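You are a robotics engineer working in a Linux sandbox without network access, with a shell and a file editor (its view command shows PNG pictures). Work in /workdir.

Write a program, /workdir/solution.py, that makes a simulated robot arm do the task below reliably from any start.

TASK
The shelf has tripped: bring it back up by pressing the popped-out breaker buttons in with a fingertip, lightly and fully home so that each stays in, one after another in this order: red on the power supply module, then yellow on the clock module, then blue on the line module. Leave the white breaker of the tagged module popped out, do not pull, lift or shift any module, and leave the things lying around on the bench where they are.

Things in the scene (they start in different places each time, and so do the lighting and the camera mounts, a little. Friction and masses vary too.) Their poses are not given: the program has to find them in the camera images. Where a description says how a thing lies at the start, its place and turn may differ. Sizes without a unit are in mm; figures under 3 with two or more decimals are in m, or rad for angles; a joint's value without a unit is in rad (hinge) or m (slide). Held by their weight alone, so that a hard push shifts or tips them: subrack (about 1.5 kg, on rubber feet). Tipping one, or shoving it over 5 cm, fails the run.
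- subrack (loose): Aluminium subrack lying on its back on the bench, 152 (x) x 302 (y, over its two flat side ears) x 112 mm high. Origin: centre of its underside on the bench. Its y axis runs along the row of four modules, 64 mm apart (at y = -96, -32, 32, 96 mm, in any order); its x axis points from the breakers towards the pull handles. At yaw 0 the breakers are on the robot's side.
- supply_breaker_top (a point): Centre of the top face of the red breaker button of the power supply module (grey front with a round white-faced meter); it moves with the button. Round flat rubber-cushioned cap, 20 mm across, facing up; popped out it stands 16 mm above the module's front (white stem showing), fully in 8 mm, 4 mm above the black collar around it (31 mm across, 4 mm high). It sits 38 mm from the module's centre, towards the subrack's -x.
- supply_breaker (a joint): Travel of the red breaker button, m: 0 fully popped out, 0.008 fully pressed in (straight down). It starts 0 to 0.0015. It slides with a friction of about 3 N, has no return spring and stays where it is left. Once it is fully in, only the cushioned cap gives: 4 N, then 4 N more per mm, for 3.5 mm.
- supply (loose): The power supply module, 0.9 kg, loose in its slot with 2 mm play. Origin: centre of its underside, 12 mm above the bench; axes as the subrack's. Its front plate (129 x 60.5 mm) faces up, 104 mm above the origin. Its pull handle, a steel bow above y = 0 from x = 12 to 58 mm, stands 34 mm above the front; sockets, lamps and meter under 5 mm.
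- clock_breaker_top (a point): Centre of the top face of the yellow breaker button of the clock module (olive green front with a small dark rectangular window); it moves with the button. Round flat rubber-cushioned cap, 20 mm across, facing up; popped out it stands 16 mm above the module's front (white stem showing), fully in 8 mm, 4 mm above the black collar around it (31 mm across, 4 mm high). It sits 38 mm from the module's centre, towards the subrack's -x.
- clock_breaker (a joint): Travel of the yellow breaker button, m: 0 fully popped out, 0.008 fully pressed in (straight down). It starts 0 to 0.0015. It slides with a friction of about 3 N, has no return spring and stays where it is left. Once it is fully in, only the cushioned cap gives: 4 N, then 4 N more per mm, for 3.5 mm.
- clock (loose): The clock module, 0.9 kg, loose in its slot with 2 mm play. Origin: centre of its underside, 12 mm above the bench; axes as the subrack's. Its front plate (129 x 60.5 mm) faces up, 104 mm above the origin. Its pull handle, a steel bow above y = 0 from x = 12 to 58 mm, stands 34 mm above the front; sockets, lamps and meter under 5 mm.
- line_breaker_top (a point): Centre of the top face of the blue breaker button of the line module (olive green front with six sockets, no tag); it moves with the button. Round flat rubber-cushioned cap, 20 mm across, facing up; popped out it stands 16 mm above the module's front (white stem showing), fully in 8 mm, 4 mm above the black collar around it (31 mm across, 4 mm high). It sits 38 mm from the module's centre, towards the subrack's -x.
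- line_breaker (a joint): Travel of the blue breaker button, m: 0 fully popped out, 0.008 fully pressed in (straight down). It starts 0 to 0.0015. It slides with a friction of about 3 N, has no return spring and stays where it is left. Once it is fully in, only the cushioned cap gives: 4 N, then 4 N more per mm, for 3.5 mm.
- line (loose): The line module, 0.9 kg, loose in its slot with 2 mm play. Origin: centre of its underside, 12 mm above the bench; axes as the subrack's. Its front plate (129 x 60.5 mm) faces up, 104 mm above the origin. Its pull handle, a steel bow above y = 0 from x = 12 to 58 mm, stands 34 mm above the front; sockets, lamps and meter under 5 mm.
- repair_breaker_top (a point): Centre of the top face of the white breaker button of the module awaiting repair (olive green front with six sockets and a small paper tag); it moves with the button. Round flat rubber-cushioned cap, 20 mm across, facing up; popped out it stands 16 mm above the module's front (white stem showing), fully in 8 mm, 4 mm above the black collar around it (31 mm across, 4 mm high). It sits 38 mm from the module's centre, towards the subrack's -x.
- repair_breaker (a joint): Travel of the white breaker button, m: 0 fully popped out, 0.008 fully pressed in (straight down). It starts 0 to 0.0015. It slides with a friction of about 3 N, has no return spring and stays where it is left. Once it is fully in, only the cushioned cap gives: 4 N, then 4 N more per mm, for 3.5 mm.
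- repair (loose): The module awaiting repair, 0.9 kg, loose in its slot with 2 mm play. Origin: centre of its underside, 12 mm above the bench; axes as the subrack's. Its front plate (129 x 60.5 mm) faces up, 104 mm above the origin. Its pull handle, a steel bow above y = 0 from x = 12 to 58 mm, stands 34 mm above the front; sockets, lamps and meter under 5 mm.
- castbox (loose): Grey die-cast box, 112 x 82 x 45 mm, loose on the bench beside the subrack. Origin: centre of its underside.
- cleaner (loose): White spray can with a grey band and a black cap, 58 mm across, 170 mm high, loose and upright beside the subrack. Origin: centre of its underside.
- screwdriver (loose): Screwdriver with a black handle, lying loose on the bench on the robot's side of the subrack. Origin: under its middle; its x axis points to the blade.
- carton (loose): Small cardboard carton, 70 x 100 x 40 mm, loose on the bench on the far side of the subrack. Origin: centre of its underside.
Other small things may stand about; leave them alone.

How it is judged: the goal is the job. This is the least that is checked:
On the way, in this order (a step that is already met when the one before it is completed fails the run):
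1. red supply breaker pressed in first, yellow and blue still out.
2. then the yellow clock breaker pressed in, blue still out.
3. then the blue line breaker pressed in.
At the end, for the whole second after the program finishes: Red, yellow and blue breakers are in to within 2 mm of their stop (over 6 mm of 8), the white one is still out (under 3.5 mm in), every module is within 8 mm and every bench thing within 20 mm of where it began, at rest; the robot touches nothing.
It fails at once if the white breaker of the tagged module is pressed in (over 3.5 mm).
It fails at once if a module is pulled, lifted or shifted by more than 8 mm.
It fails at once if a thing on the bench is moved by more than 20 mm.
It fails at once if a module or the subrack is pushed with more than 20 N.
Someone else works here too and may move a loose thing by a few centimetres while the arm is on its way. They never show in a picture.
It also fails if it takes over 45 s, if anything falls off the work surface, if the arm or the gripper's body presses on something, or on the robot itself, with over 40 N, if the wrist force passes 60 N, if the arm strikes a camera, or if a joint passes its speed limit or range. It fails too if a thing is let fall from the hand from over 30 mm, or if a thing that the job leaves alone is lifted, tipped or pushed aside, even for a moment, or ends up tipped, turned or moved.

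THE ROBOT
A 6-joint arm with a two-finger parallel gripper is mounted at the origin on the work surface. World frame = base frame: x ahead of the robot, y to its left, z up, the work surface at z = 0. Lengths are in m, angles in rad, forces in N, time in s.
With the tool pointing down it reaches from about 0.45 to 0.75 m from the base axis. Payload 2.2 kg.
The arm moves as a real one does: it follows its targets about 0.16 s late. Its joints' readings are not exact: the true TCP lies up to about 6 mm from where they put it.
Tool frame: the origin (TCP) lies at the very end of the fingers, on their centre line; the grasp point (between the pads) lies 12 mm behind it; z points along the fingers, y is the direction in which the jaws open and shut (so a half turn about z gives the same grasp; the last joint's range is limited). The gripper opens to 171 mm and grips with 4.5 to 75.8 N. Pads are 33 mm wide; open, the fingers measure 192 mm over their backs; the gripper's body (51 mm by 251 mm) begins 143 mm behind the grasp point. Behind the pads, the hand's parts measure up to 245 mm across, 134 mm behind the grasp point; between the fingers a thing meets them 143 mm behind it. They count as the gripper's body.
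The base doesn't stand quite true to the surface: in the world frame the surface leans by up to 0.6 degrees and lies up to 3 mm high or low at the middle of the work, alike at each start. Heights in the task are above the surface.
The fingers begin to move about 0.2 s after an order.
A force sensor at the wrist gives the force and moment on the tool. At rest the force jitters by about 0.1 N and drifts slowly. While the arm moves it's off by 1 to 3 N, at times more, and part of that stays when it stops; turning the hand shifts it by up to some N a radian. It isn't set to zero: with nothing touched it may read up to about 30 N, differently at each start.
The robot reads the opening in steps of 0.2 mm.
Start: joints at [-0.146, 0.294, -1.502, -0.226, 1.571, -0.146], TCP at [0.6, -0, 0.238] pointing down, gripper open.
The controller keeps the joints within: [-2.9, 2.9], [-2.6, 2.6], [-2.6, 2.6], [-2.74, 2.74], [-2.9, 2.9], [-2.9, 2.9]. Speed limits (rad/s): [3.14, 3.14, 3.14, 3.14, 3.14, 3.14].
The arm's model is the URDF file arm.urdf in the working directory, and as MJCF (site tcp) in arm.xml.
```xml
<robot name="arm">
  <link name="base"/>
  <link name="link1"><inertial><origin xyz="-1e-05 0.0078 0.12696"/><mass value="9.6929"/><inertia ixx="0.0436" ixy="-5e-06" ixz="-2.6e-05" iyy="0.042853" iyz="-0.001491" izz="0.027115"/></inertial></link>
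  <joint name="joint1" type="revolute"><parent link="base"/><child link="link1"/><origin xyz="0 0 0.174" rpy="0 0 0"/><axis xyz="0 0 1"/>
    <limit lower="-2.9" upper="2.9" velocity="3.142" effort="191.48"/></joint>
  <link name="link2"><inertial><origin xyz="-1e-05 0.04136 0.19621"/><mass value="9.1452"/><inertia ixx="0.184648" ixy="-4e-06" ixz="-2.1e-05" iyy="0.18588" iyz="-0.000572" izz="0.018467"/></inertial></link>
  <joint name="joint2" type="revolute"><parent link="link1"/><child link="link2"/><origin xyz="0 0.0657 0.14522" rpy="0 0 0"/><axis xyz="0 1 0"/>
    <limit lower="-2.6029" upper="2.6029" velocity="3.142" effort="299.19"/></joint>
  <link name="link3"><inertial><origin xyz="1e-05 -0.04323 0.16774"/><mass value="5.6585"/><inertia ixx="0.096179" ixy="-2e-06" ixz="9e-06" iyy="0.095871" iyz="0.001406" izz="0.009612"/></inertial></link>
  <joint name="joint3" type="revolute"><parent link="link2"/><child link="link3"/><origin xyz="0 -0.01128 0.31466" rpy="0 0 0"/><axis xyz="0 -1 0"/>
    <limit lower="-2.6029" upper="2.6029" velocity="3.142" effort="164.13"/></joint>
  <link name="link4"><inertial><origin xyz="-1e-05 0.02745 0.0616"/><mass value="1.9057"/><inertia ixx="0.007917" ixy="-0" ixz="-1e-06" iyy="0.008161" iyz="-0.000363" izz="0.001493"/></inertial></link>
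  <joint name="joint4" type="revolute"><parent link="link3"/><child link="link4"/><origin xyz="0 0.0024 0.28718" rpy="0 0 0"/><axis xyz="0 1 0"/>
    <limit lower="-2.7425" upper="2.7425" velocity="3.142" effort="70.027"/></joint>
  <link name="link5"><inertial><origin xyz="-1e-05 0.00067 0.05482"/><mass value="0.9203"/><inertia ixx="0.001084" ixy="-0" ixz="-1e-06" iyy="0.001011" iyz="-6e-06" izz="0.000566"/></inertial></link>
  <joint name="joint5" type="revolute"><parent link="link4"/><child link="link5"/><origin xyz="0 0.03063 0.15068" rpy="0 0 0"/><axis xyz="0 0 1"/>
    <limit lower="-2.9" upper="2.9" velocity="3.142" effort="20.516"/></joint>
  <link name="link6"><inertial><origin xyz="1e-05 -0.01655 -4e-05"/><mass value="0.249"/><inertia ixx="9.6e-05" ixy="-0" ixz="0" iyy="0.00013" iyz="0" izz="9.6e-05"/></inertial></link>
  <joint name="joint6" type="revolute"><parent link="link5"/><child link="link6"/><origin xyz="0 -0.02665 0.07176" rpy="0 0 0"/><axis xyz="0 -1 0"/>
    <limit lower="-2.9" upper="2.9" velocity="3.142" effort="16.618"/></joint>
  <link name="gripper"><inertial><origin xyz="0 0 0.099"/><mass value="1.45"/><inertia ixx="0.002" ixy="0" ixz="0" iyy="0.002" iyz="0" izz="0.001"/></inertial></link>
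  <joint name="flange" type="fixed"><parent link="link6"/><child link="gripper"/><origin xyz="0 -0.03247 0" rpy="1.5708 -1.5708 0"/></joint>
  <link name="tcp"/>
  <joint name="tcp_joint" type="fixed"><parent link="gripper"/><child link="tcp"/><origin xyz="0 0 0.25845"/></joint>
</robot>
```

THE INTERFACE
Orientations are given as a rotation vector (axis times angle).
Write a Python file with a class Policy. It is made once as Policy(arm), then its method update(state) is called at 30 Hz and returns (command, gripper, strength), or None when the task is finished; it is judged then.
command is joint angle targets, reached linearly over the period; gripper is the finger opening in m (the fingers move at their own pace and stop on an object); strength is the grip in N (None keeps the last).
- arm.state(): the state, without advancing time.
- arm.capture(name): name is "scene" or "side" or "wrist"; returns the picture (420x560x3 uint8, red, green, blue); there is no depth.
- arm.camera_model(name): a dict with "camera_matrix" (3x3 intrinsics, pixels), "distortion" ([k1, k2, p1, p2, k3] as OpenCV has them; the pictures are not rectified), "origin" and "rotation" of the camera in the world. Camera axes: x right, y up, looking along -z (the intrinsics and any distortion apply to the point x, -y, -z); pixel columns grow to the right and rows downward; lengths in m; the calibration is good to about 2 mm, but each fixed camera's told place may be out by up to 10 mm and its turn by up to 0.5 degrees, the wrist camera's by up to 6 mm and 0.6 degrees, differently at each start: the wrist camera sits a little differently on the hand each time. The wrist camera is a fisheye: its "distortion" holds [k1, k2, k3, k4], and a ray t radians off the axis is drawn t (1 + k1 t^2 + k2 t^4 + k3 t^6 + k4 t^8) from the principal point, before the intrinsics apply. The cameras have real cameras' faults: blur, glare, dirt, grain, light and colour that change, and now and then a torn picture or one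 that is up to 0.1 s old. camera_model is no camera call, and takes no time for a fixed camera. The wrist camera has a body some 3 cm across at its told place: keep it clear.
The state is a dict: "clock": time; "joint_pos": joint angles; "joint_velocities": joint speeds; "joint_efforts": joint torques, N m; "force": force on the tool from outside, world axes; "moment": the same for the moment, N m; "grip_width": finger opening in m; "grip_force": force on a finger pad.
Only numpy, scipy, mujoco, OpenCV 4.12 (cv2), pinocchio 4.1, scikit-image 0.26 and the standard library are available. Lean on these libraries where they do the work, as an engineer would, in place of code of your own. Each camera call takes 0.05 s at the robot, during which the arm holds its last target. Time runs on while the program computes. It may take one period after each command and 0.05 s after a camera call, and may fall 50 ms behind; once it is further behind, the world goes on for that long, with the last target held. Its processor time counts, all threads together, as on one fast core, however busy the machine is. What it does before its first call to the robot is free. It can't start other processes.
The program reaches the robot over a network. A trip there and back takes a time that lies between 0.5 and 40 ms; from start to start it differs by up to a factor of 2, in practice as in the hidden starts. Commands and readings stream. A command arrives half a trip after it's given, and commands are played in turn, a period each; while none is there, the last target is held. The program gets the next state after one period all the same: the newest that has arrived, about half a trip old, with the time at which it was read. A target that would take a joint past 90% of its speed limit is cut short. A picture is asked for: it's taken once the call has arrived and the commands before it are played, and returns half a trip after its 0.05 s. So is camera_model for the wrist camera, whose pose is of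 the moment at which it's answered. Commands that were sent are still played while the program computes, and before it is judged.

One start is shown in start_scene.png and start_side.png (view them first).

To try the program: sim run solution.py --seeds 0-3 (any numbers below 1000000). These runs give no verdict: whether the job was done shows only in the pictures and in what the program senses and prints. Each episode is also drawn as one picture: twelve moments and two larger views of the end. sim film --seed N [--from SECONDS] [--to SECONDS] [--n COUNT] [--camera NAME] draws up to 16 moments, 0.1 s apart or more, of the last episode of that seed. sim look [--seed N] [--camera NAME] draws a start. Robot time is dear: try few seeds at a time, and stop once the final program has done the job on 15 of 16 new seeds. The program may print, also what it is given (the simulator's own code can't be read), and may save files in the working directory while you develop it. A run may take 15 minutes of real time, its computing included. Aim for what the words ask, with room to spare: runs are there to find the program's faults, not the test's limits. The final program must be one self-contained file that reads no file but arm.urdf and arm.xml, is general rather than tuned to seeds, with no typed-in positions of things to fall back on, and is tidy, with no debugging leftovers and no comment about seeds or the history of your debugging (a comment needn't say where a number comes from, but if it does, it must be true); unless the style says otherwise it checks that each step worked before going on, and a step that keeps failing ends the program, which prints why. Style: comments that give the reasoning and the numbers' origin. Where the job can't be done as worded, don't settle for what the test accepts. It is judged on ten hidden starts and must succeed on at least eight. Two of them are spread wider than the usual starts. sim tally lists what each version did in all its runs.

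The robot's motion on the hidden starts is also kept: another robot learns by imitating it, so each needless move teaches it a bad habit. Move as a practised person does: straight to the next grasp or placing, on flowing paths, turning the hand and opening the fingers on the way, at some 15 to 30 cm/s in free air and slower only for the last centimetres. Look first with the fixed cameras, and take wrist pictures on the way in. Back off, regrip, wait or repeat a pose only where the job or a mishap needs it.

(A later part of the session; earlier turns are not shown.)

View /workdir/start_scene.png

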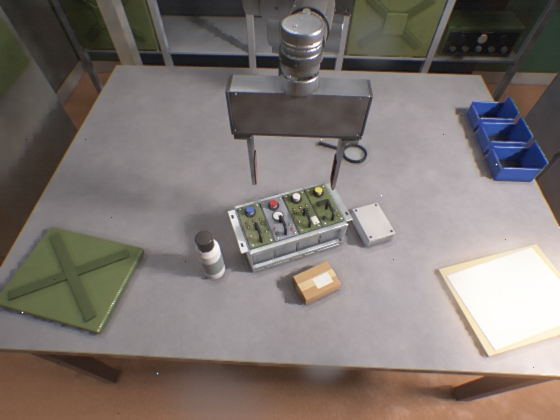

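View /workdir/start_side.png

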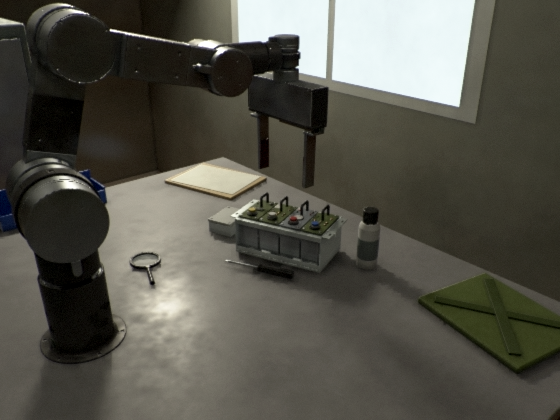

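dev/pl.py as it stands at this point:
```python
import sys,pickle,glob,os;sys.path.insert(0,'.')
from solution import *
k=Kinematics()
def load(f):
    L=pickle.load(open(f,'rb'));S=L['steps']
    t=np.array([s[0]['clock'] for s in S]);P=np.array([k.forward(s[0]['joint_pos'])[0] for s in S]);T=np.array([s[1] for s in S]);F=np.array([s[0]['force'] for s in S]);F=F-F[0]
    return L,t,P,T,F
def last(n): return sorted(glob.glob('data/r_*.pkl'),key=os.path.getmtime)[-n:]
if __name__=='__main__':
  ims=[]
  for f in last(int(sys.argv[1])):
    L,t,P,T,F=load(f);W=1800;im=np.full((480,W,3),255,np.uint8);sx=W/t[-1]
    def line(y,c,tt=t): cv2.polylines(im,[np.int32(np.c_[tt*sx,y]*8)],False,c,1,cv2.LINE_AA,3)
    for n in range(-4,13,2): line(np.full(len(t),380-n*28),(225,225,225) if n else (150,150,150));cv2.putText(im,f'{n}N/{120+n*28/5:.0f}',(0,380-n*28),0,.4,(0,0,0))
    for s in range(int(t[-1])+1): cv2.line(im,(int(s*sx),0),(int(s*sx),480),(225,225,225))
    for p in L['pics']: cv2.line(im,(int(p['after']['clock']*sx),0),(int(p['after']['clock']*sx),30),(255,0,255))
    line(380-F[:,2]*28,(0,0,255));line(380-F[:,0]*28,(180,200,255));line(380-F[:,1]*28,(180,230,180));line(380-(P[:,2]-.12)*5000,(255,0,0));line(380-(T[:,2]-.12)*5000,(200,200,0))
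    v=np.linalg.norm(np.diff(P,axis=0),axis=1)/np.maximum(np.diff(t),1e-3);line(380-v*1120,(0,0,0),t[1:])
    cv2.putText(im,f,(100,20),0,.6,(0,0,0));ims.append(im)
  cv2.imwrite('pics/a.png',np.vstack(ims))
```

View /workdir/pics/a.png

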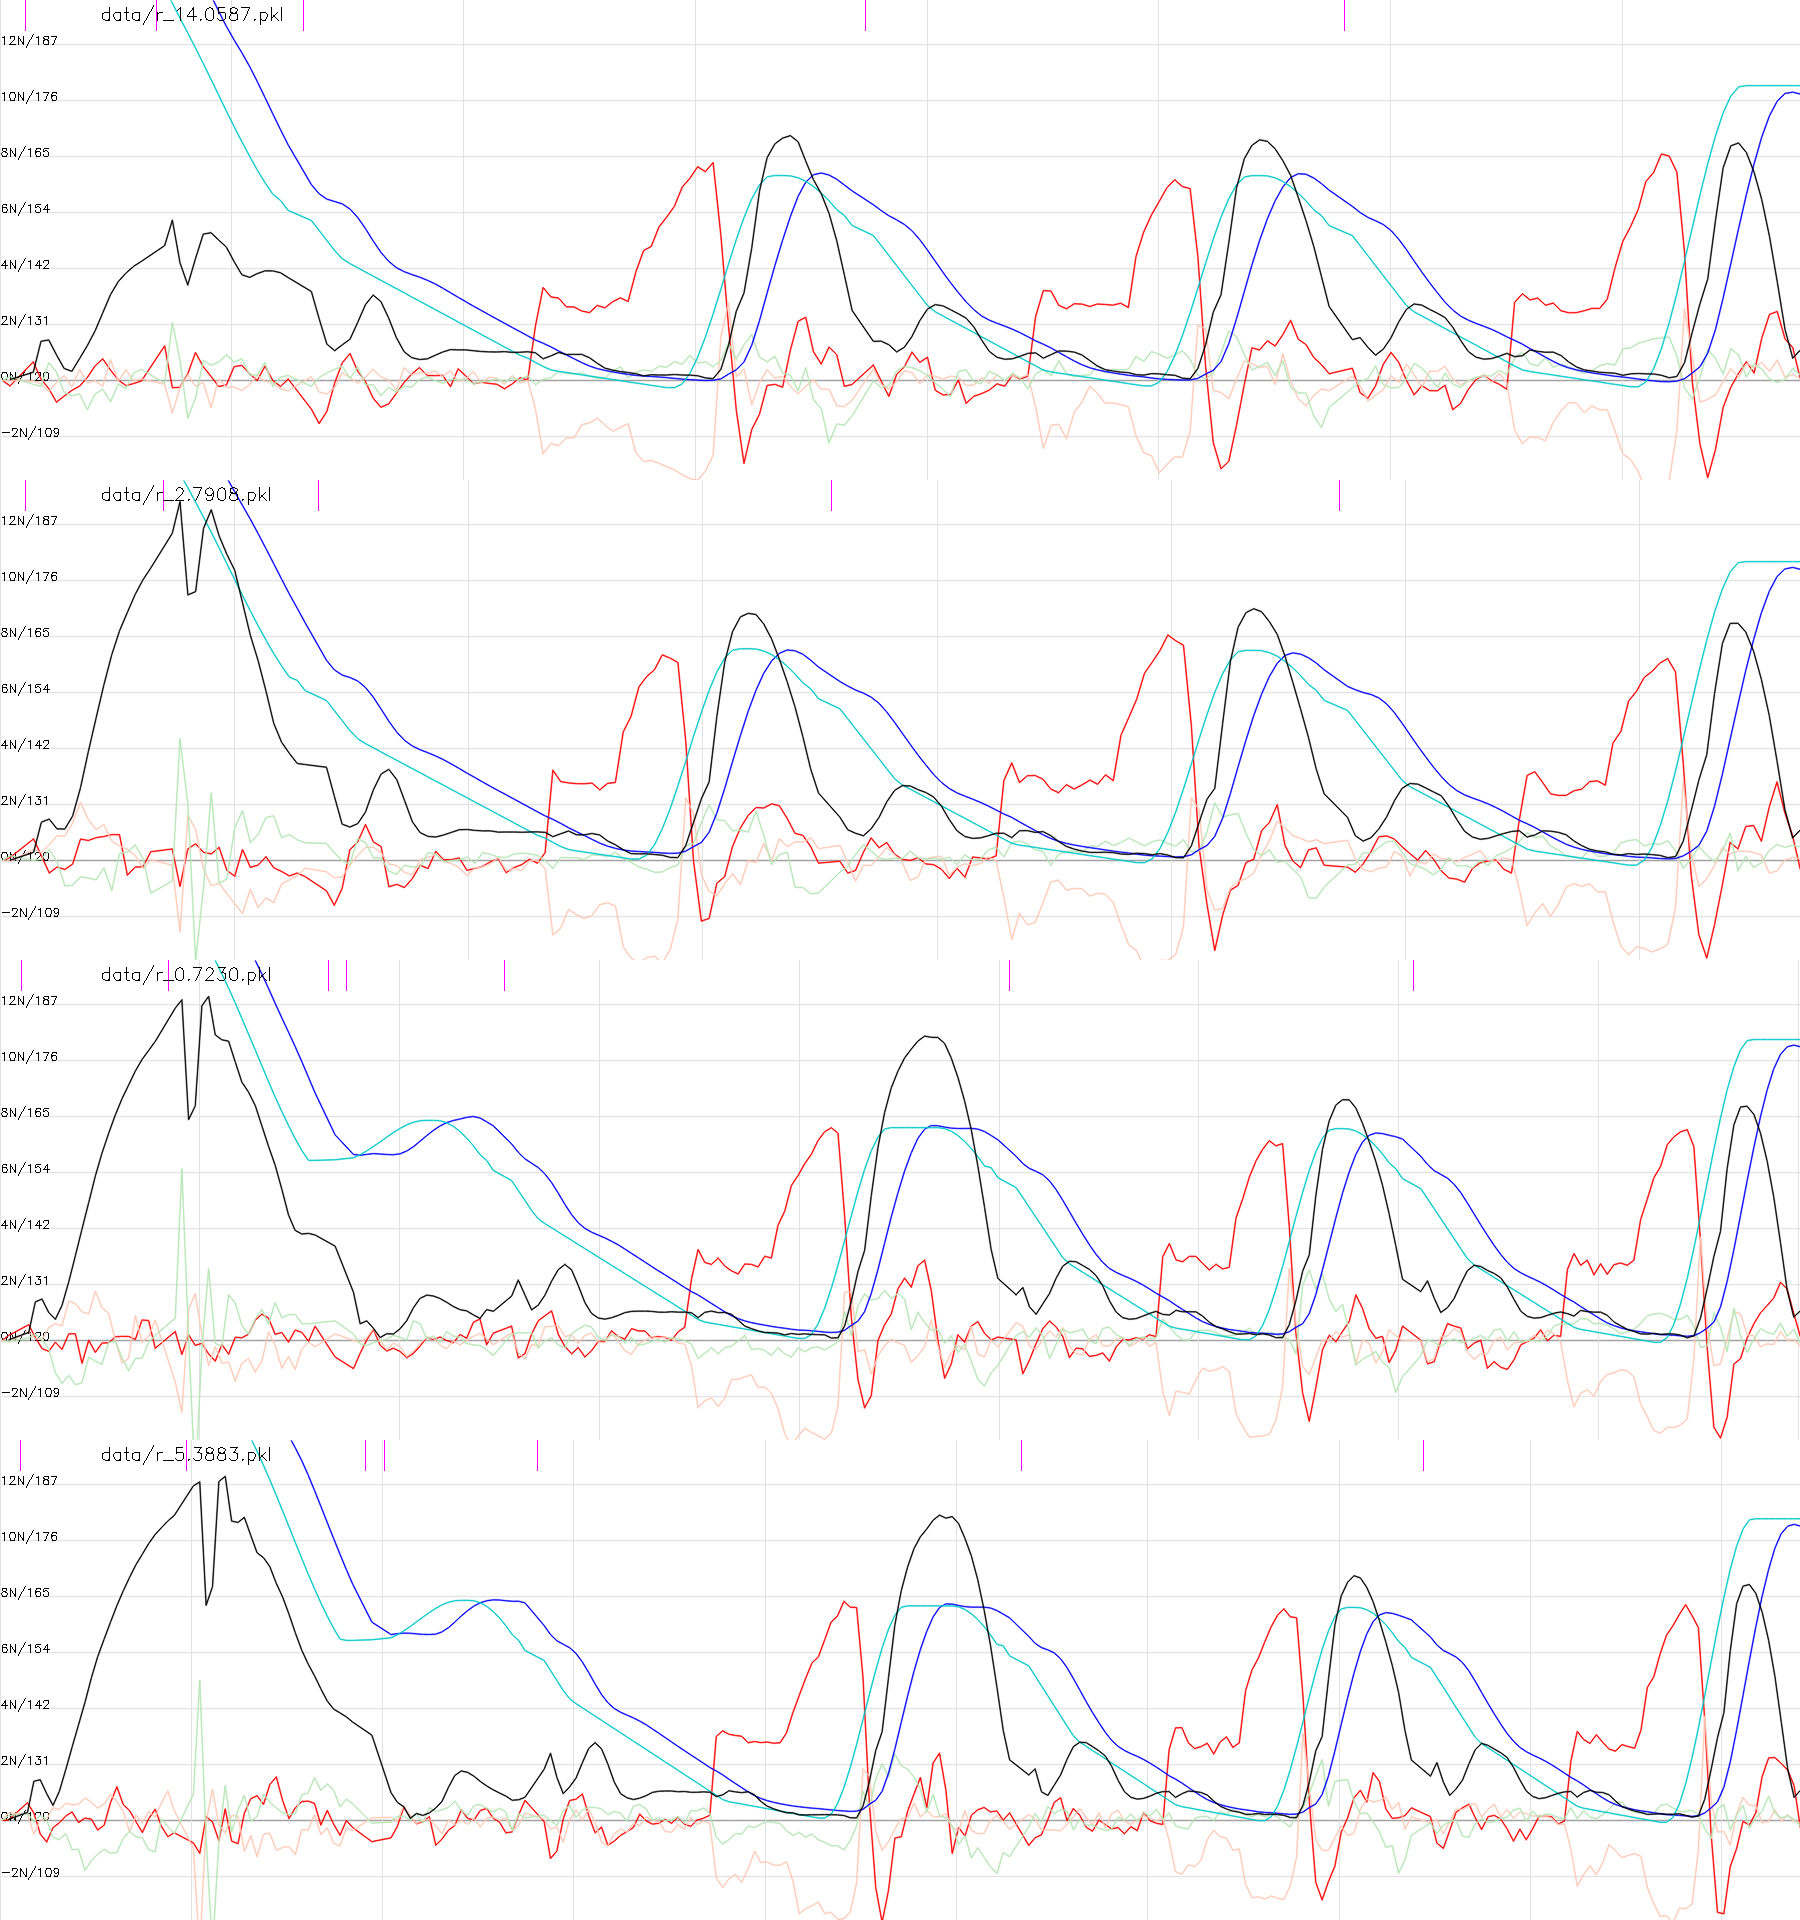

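```bash
cd /workdir; cat > dev/age.py <<'E'
import sys;sys.path.insert(0,'dev')
from pl import *
np.set_printoptions(suppress=True,precision=3,linewidth=170)
for f in last(7):
    L,t,P,T,F=load(f)
    W=[p for p in L['pics'] if p['name']=='wrist']
    ref=np.median([p['caps'][:3].mean().real for p in W[1:]])+1j*np.median([p['caps'][:3].mean().imag for p in W[1:]])
    for p in W:
        a=p['after'];v=(k.forward(a['joint_pos'])[0]-k.forward(a['joint_pos']-.01*a['joint_velocities'])[0])/.01
        e=p['caps'][:3].mean()-ref;vv=plan(v)
        print(f[5:],'dt %.3f'%(a['clock']-p['before']['clock']),'v',v,'err',np.round(e*1e3,1),'extra age %.3f'%((e/vv).real) if abs(vv)>.08 else '')
L,t,P,T,F=load(last(1)[0])
for i in range(9): print(round(t[i],3),P[i]*1e3,T[i]*1e3,L['steps'][i][0]['joint_pos'],L['steps'][i][2])
E
python dev/age.py
```

```text
r_10.1221.pkl dt 0.067 v [-0.188  0.043 -0.075] err (-2.7+0.2j) extra age 0.014
r_10.1221.pkl dt 0.058 v [-0.006  0.001 -0.055] err 0j 
r_10.1221.pkl dt 0.067 v [-0.008  0.003 -0.044] err (1.9+0.9j) 
r_10.1221.pkl dt 0.067 v [-0.002  0.001 -0.039] err (-1.1-1.3j) 
r_5.0753.pkl dt 0.067 v [-0.068  0.009 -0.077] err (-1.5+2j) 
r_5.0753.pkl dt 0.067 v [-0.005  0.001 -0.05 ] err 0j 
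r_5.0753.pkl dt 0.067 v [-0.004  0.002 -0.052] err (0.6-0.2j) 
r_5.0753.pkl dt 0.067 v [-0.014 -0.002 -0.055] err (-0.3+0j) 
r_4.2594.pkl dt 0.058 v [-0.068 -0.039 -0.077] err (-2.5-1j) 
r_4.2594.pkl dt 0.067 v [-0.004  0.001 -0.05 ] err 0j 
r_4.2594.pkl dt 0.067 v [ 0.006  0.001 -0.037] err (0.1-2.4j) 
r_4.2594.pkl dt 0.067 v [-0.011  0.004 -0.064] err (-0.1+0.9j) 
r_14.0587.pkl dt 0.067 v [-0.058  0.08  -0.071] err (-0.6+3.1j) extra age 0.029
r_14.0587.pkl dt 0.067 v [-0.002 -0.    -0.077] err (0.2+0.4j) 
r_14.0587.pkl dt 0.058 v [ 0.003 -0.012 -0.027] err (-0.4-0j) 
r_14.0587.pkl dt 0.067 v [ 0.004 -0.011 -0.03 ] err 0j 
r_2.7908.pkl dt 0.058 v [-0.238  0.161 -0.06 ] err (-4+2.4j) extra age 0.016
r_2.7908.pkl dt 0.058 v [-0.015  0.001 -0.083] err 0j 
r_2.7908.pkl dt 0.058 v [ 0.02  -0.014 -0.026] err (-0+0.5j) 
r_2.7908.pkl dt 0.067 v [ 0.017 -0.012 -0.028] err (1.4-0.6j) 
r_0.7230.pkl dt 0.067 v [-0.214  0.219 -0.043] err (-1.2+8.9j) extra age 0.024
r_0.7230.pkl dt 0.067 v [-0.007  0.    -0.081] err (-0.4-0.1j) 
r_0.7230.pkl dt 0.058 v [-0.    -0.002 -0.035] err (-0.7-0.5j) 
r_0.7230.pkl dt 0.058 v [-0.003 -0.004 -0.045] err 0j 
r_0.7230.pkl dt 0.058 v [-0.003 -0.015 -0.041] err (3.6+3.6j) 
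r_0.7230.pkl dt 0.058 v [-0.006 -0.018 -0.044] err (3+4.6j) 
r_5.3883.pkl dt 0.067 v [-0.192  0.242 -0.033] err (-3.5+8.7j) extra age 0.029
r_5.3883.pkl dt 0.067 v [-0.009 -0.004 -0.074] err (-0.4+0j) 
r_5.3883.pkl dt 0.067 v [ 0.008  0.003 -0.013] err (-0.6-0j) 
r_5.3883.pkl dt 0.067 v [-0.012 -0.005 -0.055] err 0.3j 
r_5.3883.pkl dt 0.067 v [-0.006 -0.014 -0.044] err (2.1-0.9j) 
r_5.3883.pkl dt 0.067 v [-0.    -0.01  -0.041] err (2.4+1j) 
0.008 [594.412   0.829 232.178] [594.414   0.846 232.18   -0.01 ] [-0.146  0.294 -1.512 -0.22   1.571 -0.146] [-0.146  0.294 -1.512 -0.22   1.571 -0.146]
0.042 [594.424   0.809 232.197] [594.155   1.168 232.172   0.184] [-0.146  0.294 -1.512 -0.22   1.571 -0.146] [-0.146  0.294 -1.514 -0.221  1.571 -0.146]
0.142 [593.891   0.903 231.715] [593.395   2.114 232.145   0.756] [-0.146  0.294 -1.514 -0.22   1.571 -0.146] [-0.144  0.291 -1.517 -0.222  1.571 -0.145]
0.175 [593.123   1.02  230.849] [592.157   3.655 232.097   1.687] [-0.146  0.294 -1.515 -0.219  1.571 -0.146] [-0.142  0.287 -1.522 -0.223  1.571 -0.144]
0.208 [592.377   1.179 229.912] [590.465   5.762 232.024   2.961] [-0.146  0.294 -1.516 -0.219  1.571 -0.146] [-0.139  0.282 -1.53  -0.226  1.571 -0.142]
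0.242 [591.837   1.24  229.322] [588.342   8.405 231.924   4.558] [-0.146  0.294 -1.518 -0.218  1.571 -0.146] [-0.135  0.275 -1.539 -0.228  1.571 -0.14 ]
0.275 [591.428   1.383 229.203] [585.812  11.555 231.793   6.461] [-0.146  0.293 -1.519 -0.219  1.571 -0.146] [-0.13   0.267 -1.55  -0.232  1.571 -0.137]
0.308 [590.825   1.997 229.317] [582.898  15.182 231.629   8.653] [-0.145  0.291 -1.522 -0.219  1.571 -0.145] [-0.125  0.259 -1.562 -0.235  1.571 -0.133]
0.342 [590.048   3.275 229.557] [579.624  19.258 231.429  11.116] [-0.143  0.288 -1.526 -0.221  1.571 -0.144] [-0.118  0.249 -1.576 -0.239  1.571 -0.13 ]
```

```bash
cd /workdir; python - <<'E'
import sys;sys.path.insert(0,'dev')
from pl import *
np.set_printoptions(suppress=True,precision=4,linewidth=170)
rec,st=pickle.load(open('data/p0.pkl','rb'))
for s in [st[0]]+[r[3] for r in rec[:3]]+st[1:40:2]: print(round(s['clock'],3),k.forward(s['joint_pos'])[0]*1e3,s['joint_pos'])
E
```

```text
0.0 [594.4111   0.8443 232.1718] [-0.1463  0.2943 -1.5125 -0.2204  1.5709 -0.1463]
0.058 [594.4201   0.8304 232.1902] [-0.1463  0.2943 -1.5125 -0.2204  1.5709 -0.1463]
0.125 [594.4125   0.8842 232.1832] [-0.1463  0.2943 -1.5125 -0.2204  1.571  -0.1463]
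0.192 [594.4144   0.8099 232.188 ] [-0.1464  0.2943 -1.5125 -0.2204  1.5709 -0.1463]
0.225 [594.4107   0.857  232.1893] [-0.1463  0.2943 -1.5125 -0.2204  1.5709 -0.1463]
0.292 [594.3626   0.868  232.1416] [-0.1463  0.2942 -1.5127 -0.2204  1.571  -0.1463]
0.358 [593.1221   1.0417 230.8456] [-0.1463  0.2941 -1.515  -0.2193  1.5709 -0.1463]
0.425 [591.9177   1.2369 229.3679] [-0.1463  0.2945 -1.5169 -0.2179  1.571  -0.1463]
0.492 [592.3159   1.1255 229.9561] [-0.1464  0.2941 -1.5163 -0.2184  1.5709 -0.1463]
0.558 [592.4487   1.212  230.1594] [-0.1462  0.2941 -1.516  -0.2183  1.571  -0.1463]
0.625 [592.4013   1.0732 230.0328] [-0.1464  0.2943 -1.5158 -0.218   1.5709 -0.1463]
0.692 [593.0606   1.1091 230.8589] [-0.1462  0.2941 -1.5147 -0.2187  1.571  -0.1463]
0.758 [593.6149   0.9435 231.439 ] [-0.1463  0.2941 -1.5138 -0.2193  1.5709 -0.1463]
0.825 [593.7802   0.9405 231.5958] [-0.1463  0.2942 -1.5134 -0.2195  1.5709 -0.1463]
0.892 [593.9176   0.9487 231.7487] [-0.1463  0.2942 -1.5132 -0.2196  1.571  -0.1463]
0.958 [594.0711   0.8778 231.9031] [-0.1463  0.2942 -1.513  -0.2199  1.5709 -0.1463]
1.025 [594.1681   0.9221 232.0074] [-0.1463  0.2942 -1.5129 -0.22    1.571  -0.1463]
1.092 [594.2448   0.8453 232.0816] [-0.1463  0.2942 -1.5127 -0.2201  1.5709 -0.1463]
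1.158 [594.285    0.8891 232.1228] [-0.1463  0.2942 -1.5127 -0.2202  1.5709 -0.1463]
1.225 [594.3253   0.8594 232.1699] [-0.1463  0.2942 -1.5126 -0.2202  1.5709 -0.1463]
1.292 [594.3568   0.8622 232.1975] [-0.1463  0.2942 -1.5126 -0.2203  1.5709 -0.1463]
1.358 [594.3681   0.8688 232.206 ] [-0.1463  0.2942 -1.5126 -0.2203  1.5709 -0.1463]
1.425 [594.3876   0.8445 232.2296] [-0.1463  0.2942 -1.5125 -0.2203  1.5709 -0.1463]
1.492 [594.4019   0.857  232.241 ] [-0.1463  0.2942 -1.5125 -0.2203  1.571  -0.1463]
```

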